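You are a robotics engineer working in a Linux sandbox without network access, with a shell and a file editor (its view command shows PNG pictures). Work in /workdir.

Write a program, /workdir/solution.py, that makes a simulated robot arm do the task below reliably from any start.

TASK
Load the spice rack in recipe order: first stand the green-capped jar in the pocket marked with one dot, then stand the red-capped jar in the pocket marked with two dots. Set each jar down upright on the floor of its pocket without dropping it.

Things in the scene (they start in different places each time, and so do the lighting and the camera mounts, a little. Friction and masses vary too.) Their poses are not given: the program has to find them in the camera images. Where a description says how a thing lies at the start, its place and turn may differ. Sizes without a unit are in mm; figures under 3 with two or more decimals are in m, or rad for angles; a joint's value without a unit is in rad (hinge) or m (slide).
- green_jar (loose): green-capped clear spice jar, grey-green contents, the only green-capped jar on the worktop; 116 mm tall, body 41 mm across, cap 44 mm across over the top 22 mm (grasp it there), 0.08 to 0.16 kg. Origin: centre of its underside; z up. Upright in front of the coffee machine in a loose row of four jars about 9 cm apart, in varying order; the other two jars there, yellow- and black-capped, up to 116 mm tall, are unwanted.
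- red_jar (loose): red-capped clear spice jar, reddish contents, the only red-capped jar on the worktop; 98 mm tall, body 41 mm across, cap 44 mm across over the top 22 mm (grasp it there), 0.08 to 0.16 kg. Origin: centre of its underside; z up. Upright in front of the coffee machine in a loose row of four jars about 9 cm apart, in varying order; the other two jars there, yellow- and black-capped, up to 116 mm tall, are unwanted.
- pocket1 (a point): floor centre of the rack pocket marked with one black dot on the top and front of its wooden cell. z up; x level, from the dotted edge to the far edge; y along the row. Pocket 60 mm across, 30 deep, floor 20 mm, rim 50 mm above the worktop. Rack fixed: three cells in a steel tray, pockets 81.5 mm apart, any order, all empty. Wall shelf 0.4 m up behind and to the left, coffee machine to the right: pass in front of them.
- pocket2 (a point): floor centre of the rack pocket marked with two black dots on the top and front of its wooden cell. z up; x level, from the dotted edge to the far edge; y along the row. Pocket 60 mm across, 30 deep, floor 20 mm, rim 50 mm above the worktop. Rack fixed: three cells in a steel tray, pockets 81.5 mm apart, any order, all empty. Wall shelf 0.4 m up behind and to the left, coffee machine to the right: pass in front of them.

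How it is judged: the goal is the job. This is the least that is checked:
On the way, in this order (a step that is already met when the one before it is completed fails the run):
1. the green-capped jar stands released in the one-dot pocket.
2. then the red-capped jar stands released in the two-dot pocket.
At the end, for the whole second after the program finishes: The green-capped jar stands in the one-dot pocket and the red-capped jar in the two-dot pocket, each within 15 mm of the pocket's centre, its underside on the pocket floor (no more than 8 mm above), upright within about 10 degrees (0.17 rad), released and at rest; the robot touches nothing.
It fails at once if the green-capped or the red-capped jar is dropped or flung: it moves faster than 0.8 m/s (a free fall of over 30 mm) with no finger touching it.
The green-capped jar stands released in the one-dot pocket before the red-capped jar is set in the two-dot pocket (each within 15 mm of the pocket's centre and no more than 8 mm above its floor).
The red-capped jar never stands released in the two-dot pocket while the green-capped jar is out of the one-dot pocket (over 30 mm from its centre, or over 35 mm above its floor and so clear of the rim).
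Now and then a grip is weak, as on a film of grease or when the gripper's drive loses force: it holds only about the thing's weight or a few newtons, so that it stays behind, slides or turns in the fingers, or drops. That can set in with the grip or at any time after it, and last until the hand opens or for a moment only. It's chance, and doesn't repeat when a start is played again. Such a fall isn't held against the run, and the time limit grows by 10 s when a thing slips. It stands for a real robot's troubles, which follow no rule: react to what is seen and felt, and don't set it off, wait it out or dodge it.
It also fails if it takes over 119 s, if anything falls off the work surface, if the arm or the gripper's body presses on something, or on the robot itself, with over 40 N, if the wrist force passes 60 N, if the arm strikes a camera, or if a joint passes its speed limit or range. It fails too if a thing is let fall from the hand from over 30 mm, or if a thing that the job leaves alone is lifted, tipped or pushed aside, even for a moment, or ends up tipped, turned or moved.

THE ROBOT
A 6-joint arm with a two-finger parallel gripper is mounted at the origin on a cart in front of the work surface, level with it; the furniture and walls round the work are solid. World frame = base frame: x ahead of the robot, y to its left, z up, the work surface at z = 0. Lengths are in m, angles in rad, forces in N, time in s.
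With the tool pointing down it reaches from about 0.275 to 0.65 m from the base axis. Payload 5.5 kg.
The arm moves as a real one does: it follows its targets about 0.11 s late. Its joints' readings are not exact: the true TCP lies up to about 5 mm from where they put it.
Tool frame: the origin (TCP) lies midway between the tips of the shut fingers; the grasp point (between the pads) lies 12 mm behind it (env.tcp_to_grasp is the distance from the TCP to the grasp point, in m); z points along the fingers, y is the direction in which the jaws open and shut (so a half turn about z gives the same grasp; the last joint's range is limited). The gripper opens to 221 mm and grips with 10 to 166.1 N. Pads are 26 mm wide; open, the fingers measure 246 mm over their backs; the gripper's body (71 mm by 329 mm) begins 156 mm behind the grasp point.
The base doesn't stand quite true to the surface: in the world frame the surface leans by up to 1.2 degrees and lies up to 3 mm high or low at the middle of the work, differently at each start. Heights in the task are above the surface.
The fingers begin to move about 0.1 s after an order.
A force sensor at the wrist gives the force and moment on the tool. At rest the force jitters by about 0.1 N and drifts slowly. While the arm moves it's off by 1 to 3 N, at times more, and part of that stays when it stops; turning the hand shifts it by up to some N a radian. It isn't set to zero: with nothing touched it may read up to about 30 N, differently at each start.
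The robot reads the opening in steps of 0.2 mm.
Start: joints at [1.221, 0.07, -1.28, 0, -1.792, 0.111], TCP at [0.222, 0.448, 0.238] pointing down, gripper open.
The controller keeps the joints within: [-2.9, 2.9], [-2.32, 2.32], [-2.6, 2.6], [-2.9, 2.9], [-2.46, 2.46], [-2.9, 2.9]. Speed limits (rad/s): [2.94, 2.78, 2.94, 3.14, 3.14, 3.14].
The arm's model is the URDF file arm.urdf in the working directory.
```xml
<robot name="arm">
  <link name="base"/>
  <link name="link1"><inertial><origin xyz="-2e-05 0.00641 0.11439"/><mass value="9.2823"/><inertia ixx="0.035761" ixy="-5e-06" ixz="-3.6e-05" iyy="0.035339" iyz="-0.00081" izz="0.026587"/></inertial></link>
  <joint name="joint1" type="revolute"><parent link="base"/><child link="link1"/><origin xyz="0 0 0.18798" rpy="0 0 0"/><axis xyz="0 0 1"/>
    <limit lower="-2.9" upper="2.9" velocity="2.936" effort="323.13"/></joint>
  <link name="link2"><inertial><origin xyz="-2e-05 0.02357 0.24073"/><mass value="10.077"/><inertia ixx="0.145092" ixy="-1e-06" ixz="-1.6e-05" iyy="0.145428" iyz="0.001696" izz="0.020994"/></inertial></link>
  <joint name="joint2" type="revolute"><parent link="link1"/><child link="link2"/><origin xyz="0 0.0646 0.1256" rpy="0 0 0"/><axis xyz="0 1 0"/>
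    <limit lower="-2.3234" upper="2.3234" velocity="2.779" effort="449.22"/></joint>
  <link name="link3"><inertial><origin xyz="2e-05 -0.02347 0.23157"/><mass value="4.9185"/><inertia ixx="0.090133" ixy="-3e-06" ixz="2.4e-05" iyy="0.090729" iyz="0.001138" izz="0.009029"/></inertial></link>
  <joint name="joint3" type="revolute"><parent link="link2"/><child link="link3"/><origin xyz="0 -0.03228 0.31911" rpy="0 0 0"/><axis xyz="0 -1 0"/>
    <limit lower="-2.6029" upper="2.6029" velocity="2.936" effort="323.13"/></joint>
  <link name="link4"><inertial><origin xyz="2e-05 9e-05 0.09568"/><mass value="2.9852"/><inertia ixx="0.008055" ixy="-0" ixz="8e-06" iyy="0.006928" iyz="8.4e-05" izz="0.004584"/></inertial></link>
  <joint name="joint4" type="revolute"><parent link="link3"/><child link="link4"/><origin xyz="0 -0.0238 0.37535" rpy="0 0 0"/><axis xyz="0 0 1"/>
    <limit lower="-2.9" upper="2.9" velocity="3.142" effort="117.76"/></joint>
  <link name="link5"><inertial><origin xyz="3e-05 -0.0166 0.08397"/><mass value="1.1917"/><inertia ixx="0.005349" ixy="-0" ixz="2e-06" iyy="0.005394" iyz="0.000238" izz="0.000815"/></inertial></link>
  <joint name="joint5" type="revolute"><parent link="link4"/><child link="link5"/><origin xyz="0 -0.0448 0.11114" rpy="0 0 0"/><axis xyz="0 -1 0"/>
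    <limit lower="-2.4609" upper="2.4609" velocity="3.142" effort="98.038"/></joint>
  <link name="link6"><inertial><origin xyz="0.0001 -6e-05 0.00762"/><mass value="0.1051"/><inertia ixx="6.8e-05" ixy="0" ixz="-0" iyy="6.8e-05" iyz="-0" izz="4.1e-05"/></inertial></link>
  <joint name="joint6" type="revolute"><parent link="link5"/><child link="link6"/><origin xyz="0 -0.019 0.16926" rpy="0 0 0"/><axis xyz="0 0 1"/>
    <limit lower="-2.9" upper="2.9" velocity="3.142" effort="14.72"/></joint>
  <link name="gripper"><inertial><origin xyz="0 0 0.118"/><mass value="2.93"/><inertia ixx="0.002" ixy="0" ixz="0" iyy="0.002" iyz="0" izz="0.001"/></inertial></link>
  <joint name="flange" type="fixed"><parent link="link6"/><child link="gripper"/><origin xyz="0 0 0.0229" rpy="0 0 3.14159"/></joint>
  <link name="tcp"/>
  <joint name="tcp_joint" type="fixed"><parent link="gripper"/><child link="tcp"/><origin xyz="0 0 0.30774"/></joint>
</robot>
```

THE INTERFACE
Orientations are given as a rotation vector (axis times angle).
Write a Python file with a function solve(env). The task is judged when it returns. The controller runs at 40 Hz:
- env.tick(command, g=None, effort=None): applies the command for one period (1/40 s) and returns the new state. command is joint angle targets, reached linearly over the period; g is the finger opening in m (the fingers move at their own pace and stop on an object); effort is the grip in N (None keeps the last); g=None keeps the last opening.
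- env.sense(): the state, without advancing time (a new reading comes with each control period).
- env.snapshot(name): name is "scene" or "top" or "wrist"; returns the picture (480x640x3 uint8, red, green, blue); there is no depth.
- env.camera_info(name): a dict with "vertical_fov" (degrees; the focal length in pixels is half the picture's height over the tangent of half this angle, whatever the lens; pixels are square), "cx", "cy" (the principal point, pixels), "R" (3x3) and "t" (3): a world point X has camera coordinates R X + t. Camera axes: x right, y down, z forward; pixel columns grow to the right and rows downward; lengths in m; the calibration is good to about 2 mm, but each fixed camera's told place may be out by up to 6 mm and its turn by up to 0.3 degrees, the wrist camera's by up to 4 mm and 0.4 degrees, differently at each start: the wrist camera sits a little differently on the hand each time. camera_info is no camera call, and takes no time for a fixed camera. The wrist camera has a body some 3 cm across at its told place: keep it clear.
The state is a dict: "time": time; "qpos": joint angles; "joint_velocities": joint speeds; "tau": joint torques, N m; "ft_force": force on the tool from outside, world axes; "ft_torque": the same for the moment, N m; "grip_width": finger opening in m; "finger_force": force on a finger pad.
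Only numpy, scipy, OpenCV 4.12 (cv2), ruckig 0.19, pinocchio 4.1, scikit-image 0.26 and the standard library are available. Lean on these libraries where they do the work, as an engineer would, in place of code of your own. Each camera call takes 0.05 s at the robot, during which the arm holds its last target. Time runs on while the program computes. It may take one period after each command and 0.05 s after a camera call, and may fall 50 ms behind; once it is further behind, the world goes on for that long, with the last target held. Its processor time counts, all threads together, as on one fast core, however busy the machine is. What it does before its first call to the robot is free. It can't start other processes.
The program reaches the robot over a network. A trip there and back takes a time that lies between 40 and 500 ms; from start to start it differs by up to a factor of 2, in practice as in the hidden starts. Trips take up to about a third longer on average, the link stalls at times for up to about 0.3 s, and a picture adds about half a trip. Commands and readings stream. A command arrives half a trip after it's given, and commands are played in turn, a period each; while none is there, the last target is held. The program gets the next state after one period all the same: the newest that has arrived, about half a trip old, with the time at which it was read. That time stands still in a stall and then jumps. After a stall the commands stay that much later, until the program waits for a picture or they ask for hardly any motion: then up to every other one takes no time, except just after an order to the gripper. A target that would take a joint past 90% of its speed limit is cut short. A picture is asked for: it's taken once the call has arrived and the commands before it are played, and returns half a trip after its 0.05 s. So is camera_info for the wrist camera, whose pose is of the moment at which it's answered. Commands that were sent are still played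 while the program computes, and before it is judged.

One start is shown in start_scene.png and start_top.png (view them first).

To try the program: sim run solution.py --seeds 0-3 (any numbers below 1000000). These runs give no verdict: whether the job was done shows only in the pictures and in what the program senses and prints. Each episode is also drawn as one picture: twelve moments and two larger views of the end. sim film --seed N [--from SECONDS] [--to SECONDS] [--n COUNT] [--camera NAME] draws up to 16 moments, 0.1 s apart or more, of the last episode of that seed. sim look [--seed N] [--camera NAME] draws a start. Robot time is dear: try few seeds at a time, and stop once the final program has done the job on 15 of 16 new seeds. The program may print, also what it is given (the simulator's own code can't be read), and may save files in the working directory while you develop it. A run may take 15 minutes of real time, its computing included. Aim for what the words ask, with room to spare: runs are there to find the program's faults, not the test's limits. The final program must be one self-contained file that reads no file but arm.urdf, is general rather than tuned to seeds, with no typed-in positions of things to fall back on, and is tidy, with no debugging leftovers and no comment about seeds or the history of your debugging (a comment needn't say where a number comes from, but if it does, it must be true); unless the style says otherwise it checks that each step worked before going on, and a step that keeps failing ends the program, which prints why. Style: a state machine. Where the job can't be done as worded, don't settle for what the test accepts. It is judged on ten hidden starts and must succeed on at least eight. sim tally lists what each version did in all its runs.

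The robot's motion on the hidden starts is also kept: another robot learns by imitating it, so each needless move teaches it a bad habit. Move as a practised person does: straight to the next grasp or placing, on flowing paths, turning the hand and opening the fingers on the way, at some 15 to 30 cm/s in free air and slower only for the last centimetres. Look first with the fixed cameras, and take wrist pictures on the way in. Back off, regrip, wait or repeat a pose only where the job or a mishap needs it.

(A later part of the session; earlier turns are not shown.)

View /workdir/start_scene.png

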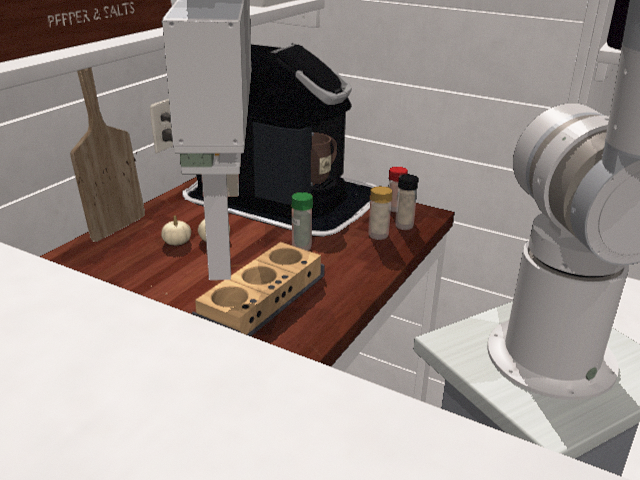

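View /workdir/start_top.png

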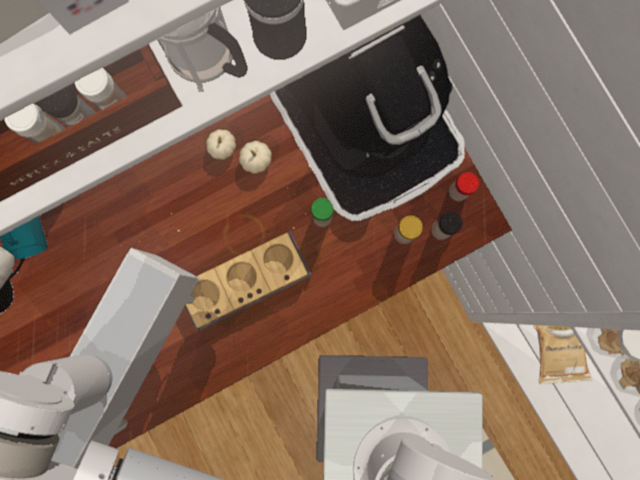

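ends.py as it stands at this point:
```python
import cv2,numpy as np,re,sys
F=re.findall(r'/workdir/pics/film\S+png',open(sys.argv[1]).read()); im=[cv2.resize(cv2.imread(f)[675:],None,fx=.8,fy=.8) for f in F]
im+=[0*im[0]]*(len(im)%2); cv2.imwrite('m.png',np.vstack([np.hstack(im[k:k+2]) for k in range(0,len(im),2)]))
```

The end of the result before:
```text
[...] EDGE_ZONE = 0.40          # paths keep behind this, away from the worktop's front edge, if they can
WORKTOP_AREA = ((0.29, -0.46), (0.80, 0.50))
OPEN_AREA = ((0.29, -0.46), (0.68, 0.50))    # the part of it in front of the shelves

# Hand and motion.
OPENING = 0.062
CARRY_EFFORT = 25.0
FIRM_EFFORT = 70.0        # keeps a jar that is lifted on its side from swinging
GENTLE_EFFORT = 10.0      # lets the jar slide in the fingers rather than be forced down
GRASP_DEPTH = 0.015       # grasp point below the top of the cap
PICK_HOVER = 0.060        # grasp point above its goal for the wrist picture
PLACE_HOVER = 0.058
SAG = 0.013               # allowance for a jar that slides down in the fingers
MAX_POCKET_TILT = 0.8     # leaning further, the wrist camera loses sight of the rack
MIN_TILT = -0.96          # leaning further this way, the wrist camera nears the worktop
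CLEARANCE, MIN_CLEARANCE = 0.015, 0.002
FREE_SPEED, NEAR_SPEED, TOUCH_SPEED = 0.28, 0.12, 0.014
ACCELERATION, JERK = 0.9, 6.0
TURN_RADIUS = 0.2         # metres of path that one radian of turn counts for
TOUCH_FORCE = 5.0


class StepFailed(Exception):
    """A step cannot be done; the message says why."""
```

```bash
cd /workdir; sim run solution.py --seeds 100-107 > f1; grep -v printed f1 | grep -v drawn| cut -c1-150; python ends.py f1
```

View /workdir/m.png

```text
seed 100: ran (22.42 s, 0.47 s of it while the program computed)
  peaks (forces smoothed over 0.04 s; joint_speed as a share of its limit): {'wrist_N': 19.98, 'joint_speed': 0.37}
    Both jars stand in their pockets.
seed 101: ran (20.2 s, 0.23 s of it while the program computed)
  peaks (forces smoothed over 0.04 s; joint_speed as a share of its limit): {'wrist_N': 20.62, 'joint_speed': 0.4}
    Both jars stand in their pockets.
seed 102: ran (23.32 s, 0.37 s of it while the program computed)
  peaks (forces smoothed over 0.04 s; joint_speed as a share of its limit): {'wrist_N': 20.81, 'joint_speed': 0.43}
    Both jars stand in their pockets.
seed 103: ran (24.91 s, 0.33 s of it while the program computed)
  peaks (forces smoothed over 0.04 s; joint_speed as a share of its limit): {'wrist_N': 21.98, 'joint_speed': 0.3}
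    Both jars stand in their pockets.
seed 104: ran (21.22 s, 0.2 s of it while the program computed)
  peaks (forces smoothed over 0.04 s; joint_speed as a share of its limit): {'wrist_N': 18.27, 'joint_speed': 0.27}
    Both jars stand in their pockets.
seed 105: ran (22.44 s, 0.34 s of it while the program computed)
  peaks (forces smoothed over 0.04 s; joint_speed as a share of its limit): {'wrist_N': 19.04, 'joint_speed': 0.32}
    Both jars stand in their pockets.
seed 106: ran (28.4 s, 0.63 s of it while the program computed)
  peaks (forces smoothed over 0.04 s; joint_speed as a share of its limit): {'wrist_N': 19.25, 'joint_speed': 0.26}
    Trouble: the red jar slipped out of the fingers.
    Both jars stand in their pockets.
seed 107: ran (21.12 s, 0.17 s of it while the program computed)
  peaks (forces smoothed over 0.04 s; joint_speed as a share of its limit): {'wrist_N': 18.63, 'joint_speed': 0.28}
    Both jars stand in their pockets.
8 run
```

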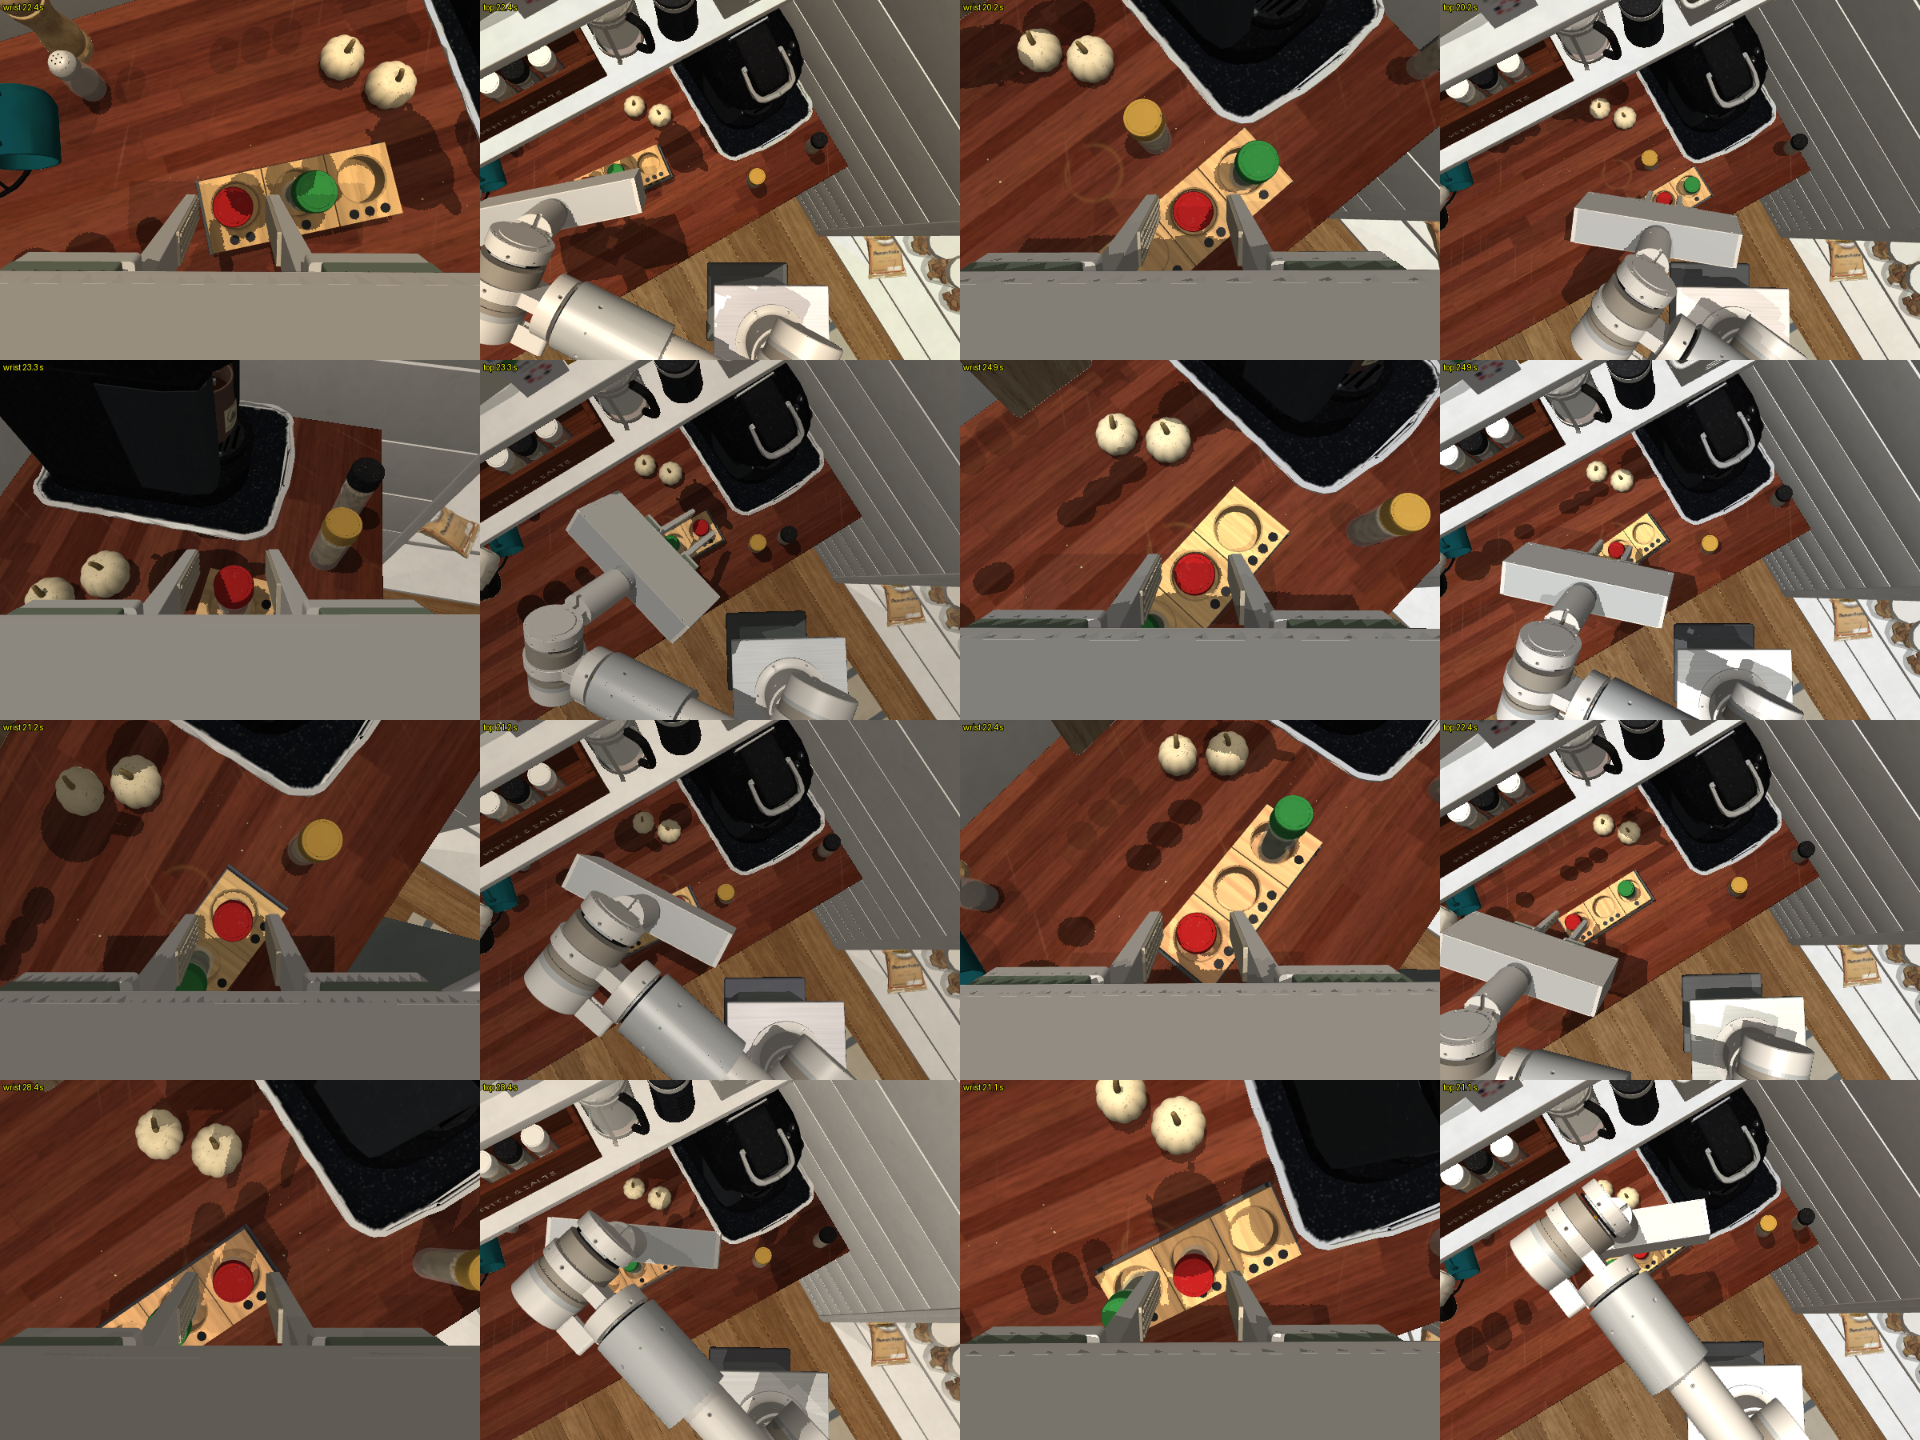

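```bash
cd /workdir; sim run solution.py --seeds 108-115 > f2; grep -v printed f2 | grep -v drawn| cut -c1-150; python ends.py f2; sim film --seed 102 --camera top --n 16
```

View /workdir/m.png

```text
seed 108: ran (27.61 s, 0.39 s of it while the program computed)
  peaks (forces smoothed over 0.04 s; joint_speed as a share of its limit): {'wrist_N': 18.36, 'joint_speed': 0.33}
    Trouble: the red jar slipped out of the fingers.
    Both jars stand in their pockets.
seed 109: ran (30.82 s, 0.38 s of it while the program computed)
  peaks (forces smoothed over 0.04 s; joint_speed as a share of its limit): {'wrist_N': 18.76, 'joint_speed': 0.39}
    Trouble: the green jar slipped out of the fingers.
    Both jars stand in their pockets.
seed 110: ran (19.27 s, 0.22 s of it while the program computed)
  peaks (forces smoothed over 0.04 s; joint_speed as a share of its limit): {'wrist_N': 21.88, 'joint_speed': 0.36}
    Both jars stand in their pockets.
seed 111: ran (20.41 s, 0.14 s of it while the program computed)
  peaks (forces smoothed over 0.04 s; joint_speed as a share of its limit): {'wrist_N': 21.11, 'joint_speed': 0.22}
    Both jars stand in their pockets.
seed 112: ran (19.09 s, 0.19 s of it while the program computed)
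  peaks (forces smoothed over 0.04 s; joint_speed as a share of its limit): {'wrist_N': 21.6, 'joint_speed': 0.23}
    Both jars stand in their pockets.
seed 113: ran (20.49 s, 0.12 s of it while the program computed)
  peaks (forces smoothed over 0.04 s; joint_speed as a share of its limit): {'wrist_N': 19.25, 'joint_speed': 0.22}
    Both jars stand in their pockets.
seed 114: ran (21.12 s, 0.2 s of it while the program computed)
  peaks (forces smoothed over 0.04 s; joint_speed as a share of its limit): {'wrist_N': 19.48, 'joint_speed': 0.37}
    Both jars stand in their pockets.
seed 115: ran (23.17 s, 0.45 s of it while the program computed)
  peaks (forces smoothed over 0.04 s; joint_speed as a share of its limit): {'wrist_N': 21.44, 'joint_speed': 0.39}
    Both jars stand in their pockets.
8 run
picture: /workdir/pics/part_1_102.png
```

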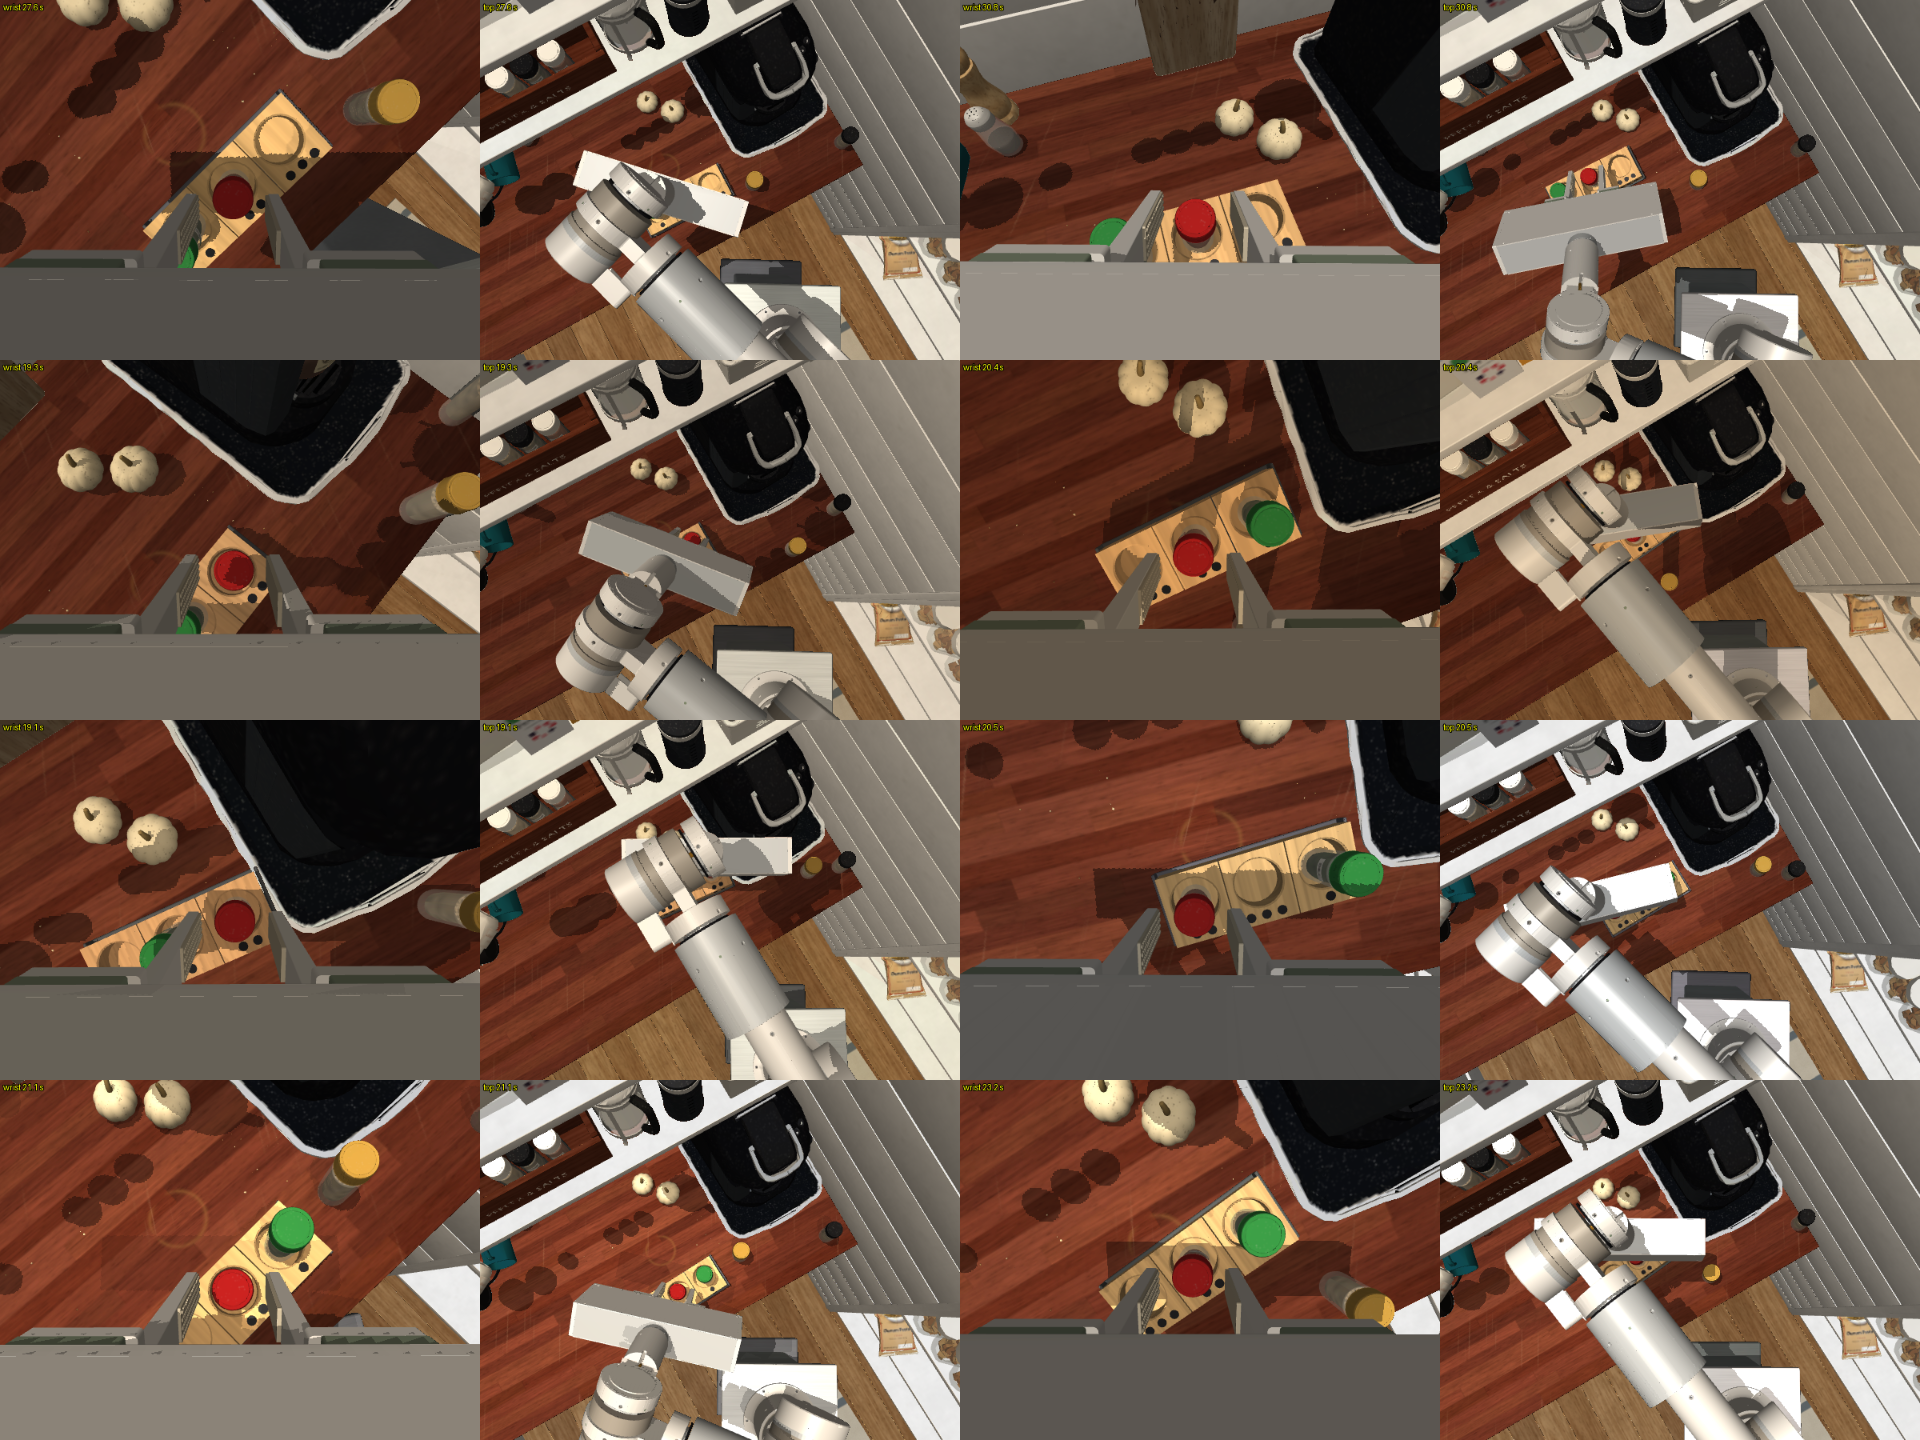

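```bash
cd /workdir; cat > chk.py <<'E'
import subprocess,cv2,numpy as np
im=[]
for s in range(100,116):
    p=subprocess.run(f'sim film --seed {s} --camera top --n 2',shell=True,capture_output=True,text=True).stdout.split()[-1]
    i=cv2.imread(p); w=i.shape[1]//2 if i.shape[1]/i.shape[0]<3 else int(i.shape[0]*4/3); a,b=i[:,:w],i[:,w:2*w]
    g=[cv2.resize(cv2.cvtColor(x,cv2.COLOR_BGR2GRAY),(640,480),interpolation=cv2.INTER_CUBIC)[110:290,240:560] for x in (a,b)]
    o=cv2.resize(np.dstack([g[1],g[1],g[0]]),None,fx=1.5,fy=1.5); o=(255*(o/255.)**.6).astype('u1'); cv2.putText(o,str(s),(4,20),0,.7,(0,255,255),2); im.append(o)
print(i.shape); cv2.imwrite('m.png',np.vstack([np.hstack(im[k:k+4]) for k in range(0,16,4)]))
F=[]
for s,a,b in ((106,14,19),(108,14,19),(109,4.5,9.5)):
    F.append(cv2.imread(subprocess.run(f'sim film --seed {s} --from {a} --to {b} --n 8',shell=True,capture_output=True,text=True).stdout.split()[-1]))
cv2.imwrite('m2.png',np.vstack(F))
E
python chk.py; sim tally | cut -c1-200 | tail -40
```

View /workdir/m.png

View /workdir/m2.png

```text
(450, 1200, 3)
version 1, probe.py: 8 runs, on seeds 0-7; peak wrist force 0 N, highest fall 0 mm, largest shift of a thing to be left alone 0 mm
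version 2, dev.py: 2 runs, on seeds 0-1; peak wrist force 18 N, highest fall 1 mm, largest shift of a thing to be left alone 0 mm
version 3, dev.py: 4 runs, on seeds 2-5; peak wrist force 50 N, highest fall 0 mm, largest shift of a thing to be left alone 0 mm
version 4, devdrop.py: 4 runs, on seeds 6-9; peak wrist force 8 N, highest fall 627 mm, largest shift of a thing to be left alone 0 mm
version 5, dev.py: 8 runs, on seeds 10-17; peak wrist force 22 N, highest fall 0 mm, largest shift of a thing to be left alone 0 mm
version 6, devdrop.py: 4 runs, on seeds 9,14-16; peak wrist force 22 N, highest fall 854 mm, largest shift of a thing to be left alone 0 mm
version 7, devtip.py: 2 runs, on seeds 18-19; peak wrist force 49 N, highest fall 1 mm, largest shift of a thing to be left alone 0 mm
version 8, devtip.py: 2 runs, on seeds 20-21; peak wrist force 21 N, highest fall 2 mm, largest shift of a thing to be left alone 0 mm
version 9, dev.py: 8 runs, on seeds 30-37; peak wrist force 21 N, highest fall 0 mm, largest shift of a thing to be left alone 0 mm
version 10, devrim.py: 2 runs, on seeds 38-39; peak wrist force 22 N, highest fall 0 mm, largest shift of a thing to be left alone 0 mm
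version 11, solution.py as it stands: 16 runs, on seeds 100-115; peak wrist force 22 N, highest fall 0 mm, largest shift of a thing to be left alone 0 mm
```

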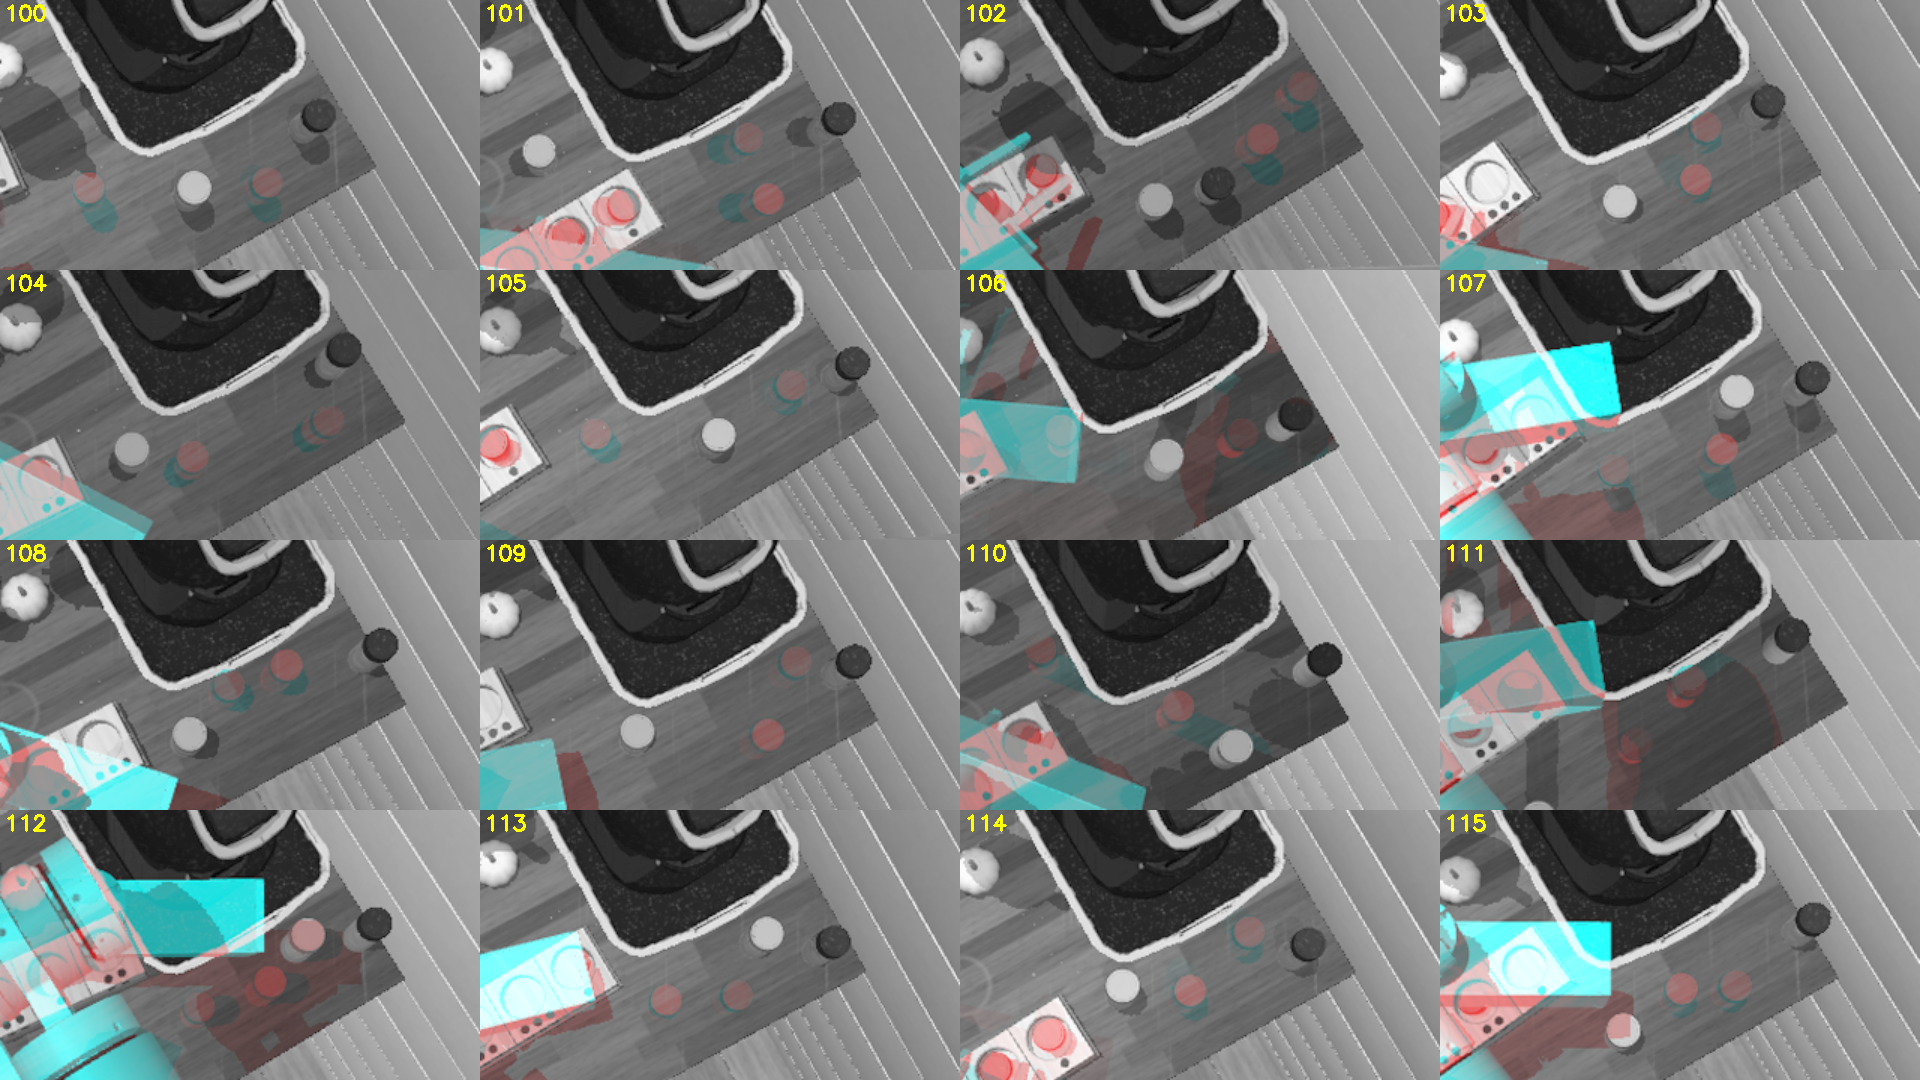

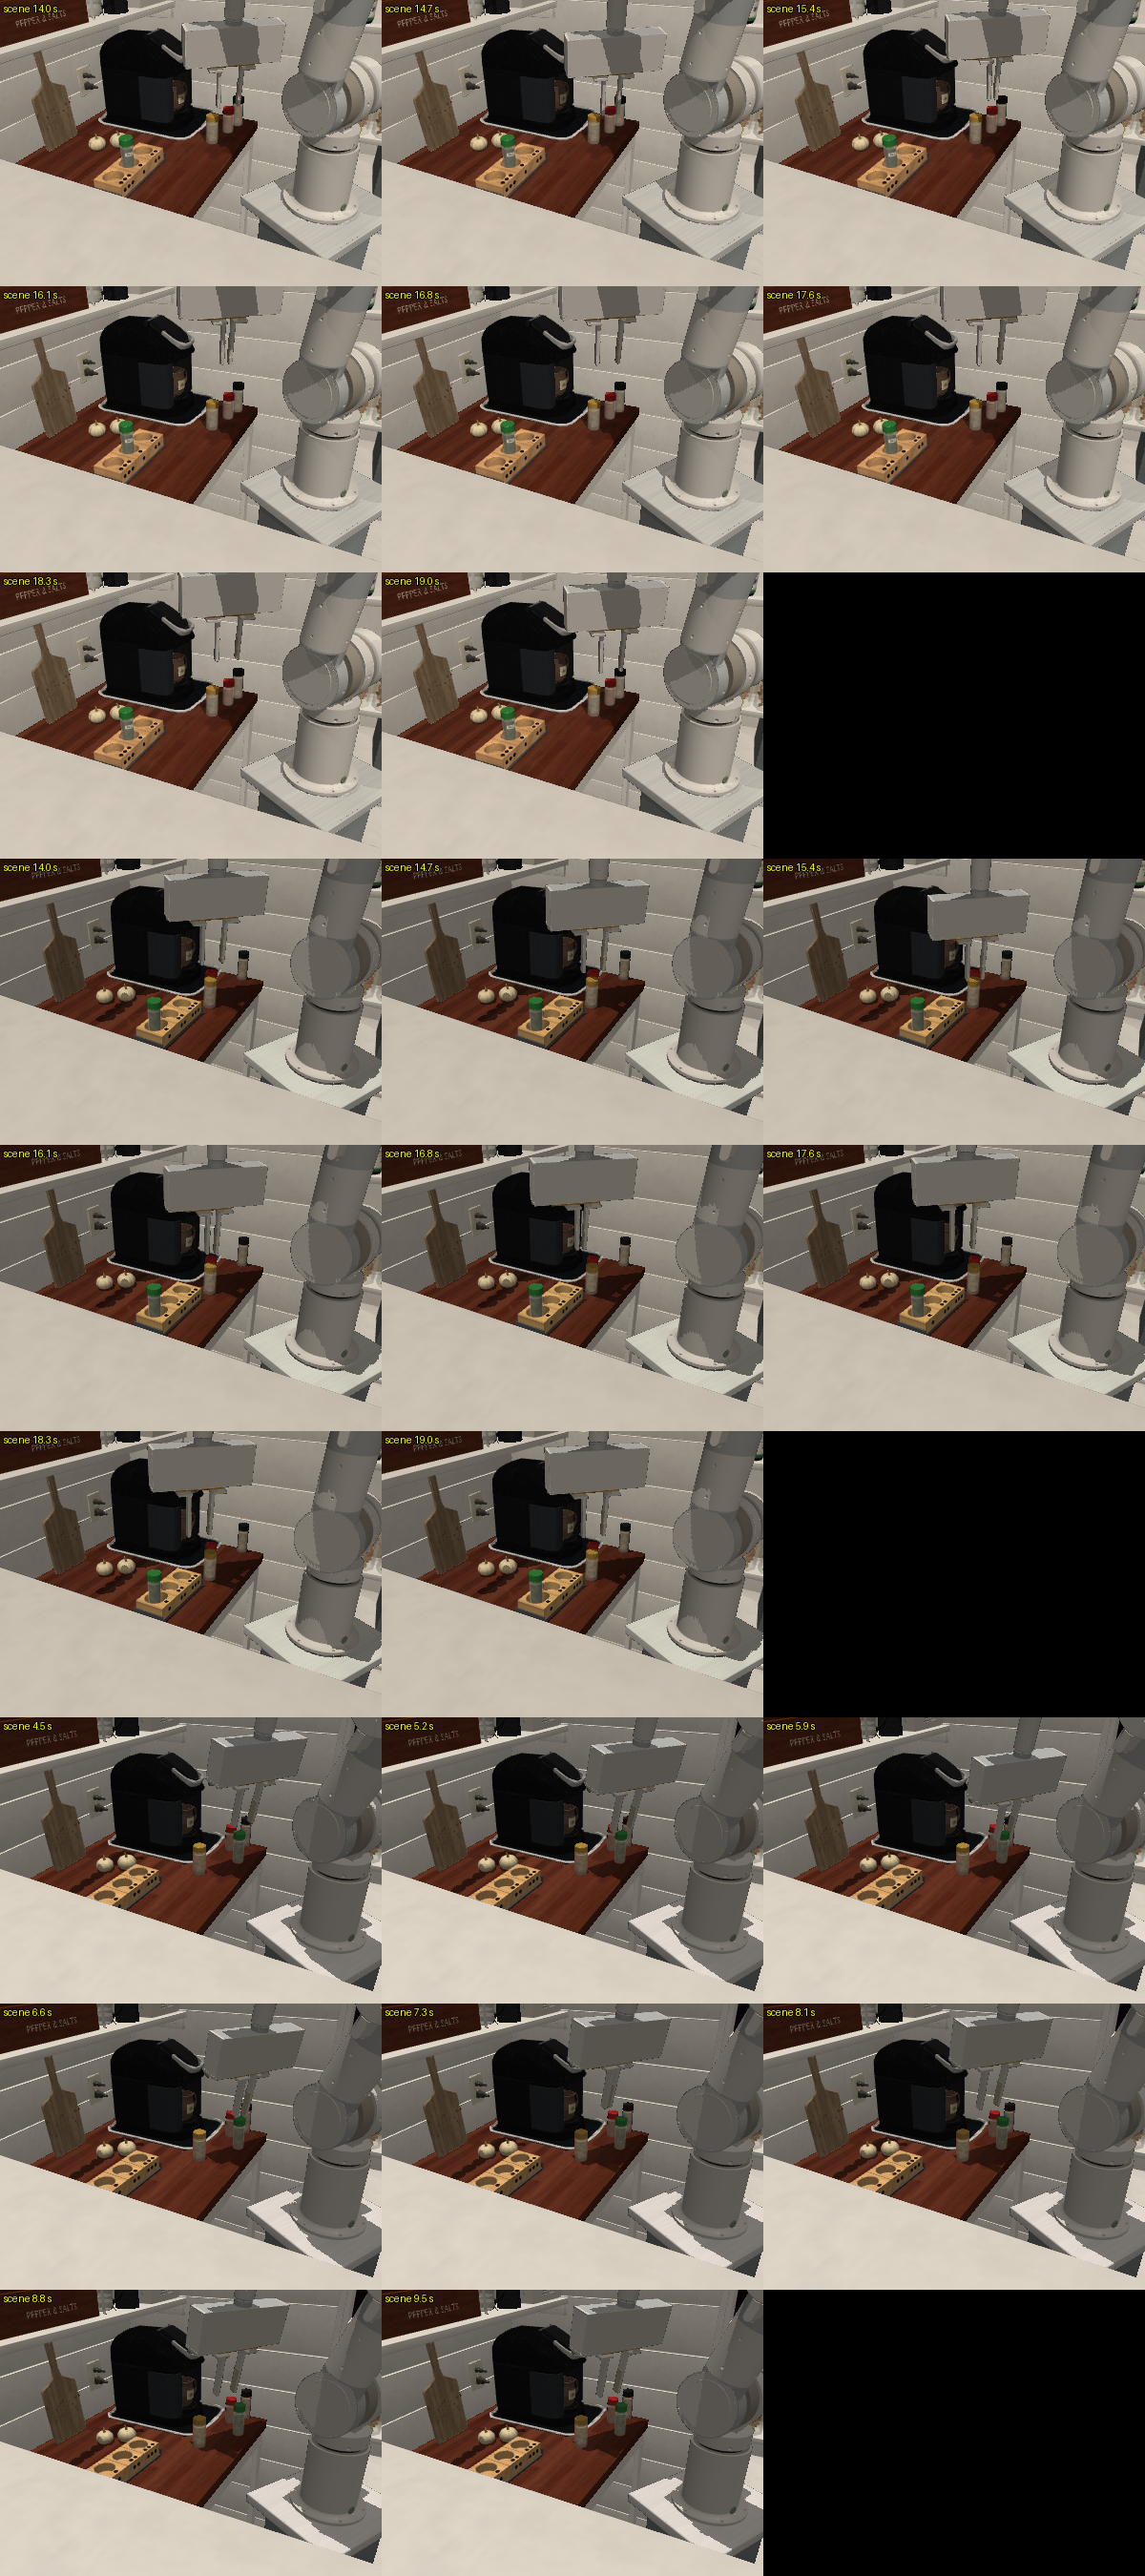

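```bash
cd /workdir; mkdir -p scratch; for f in *; do case $f in solution.py|arm.urdf|start_*.png|pics|scratch) ;; *) mv $f scratch/;; esac; done; ls; sim tally solution.py | tail -1
```

```text
arm.urdf
pics
scratch
solution.py
start_scene.png
start_top.png
version 11, solution.py as it stands: 16 runs, on seeds 100-115; peak wrist force 22 N, highest fall 0 mm, largest shift of a thing to be left alone 0 mm
```

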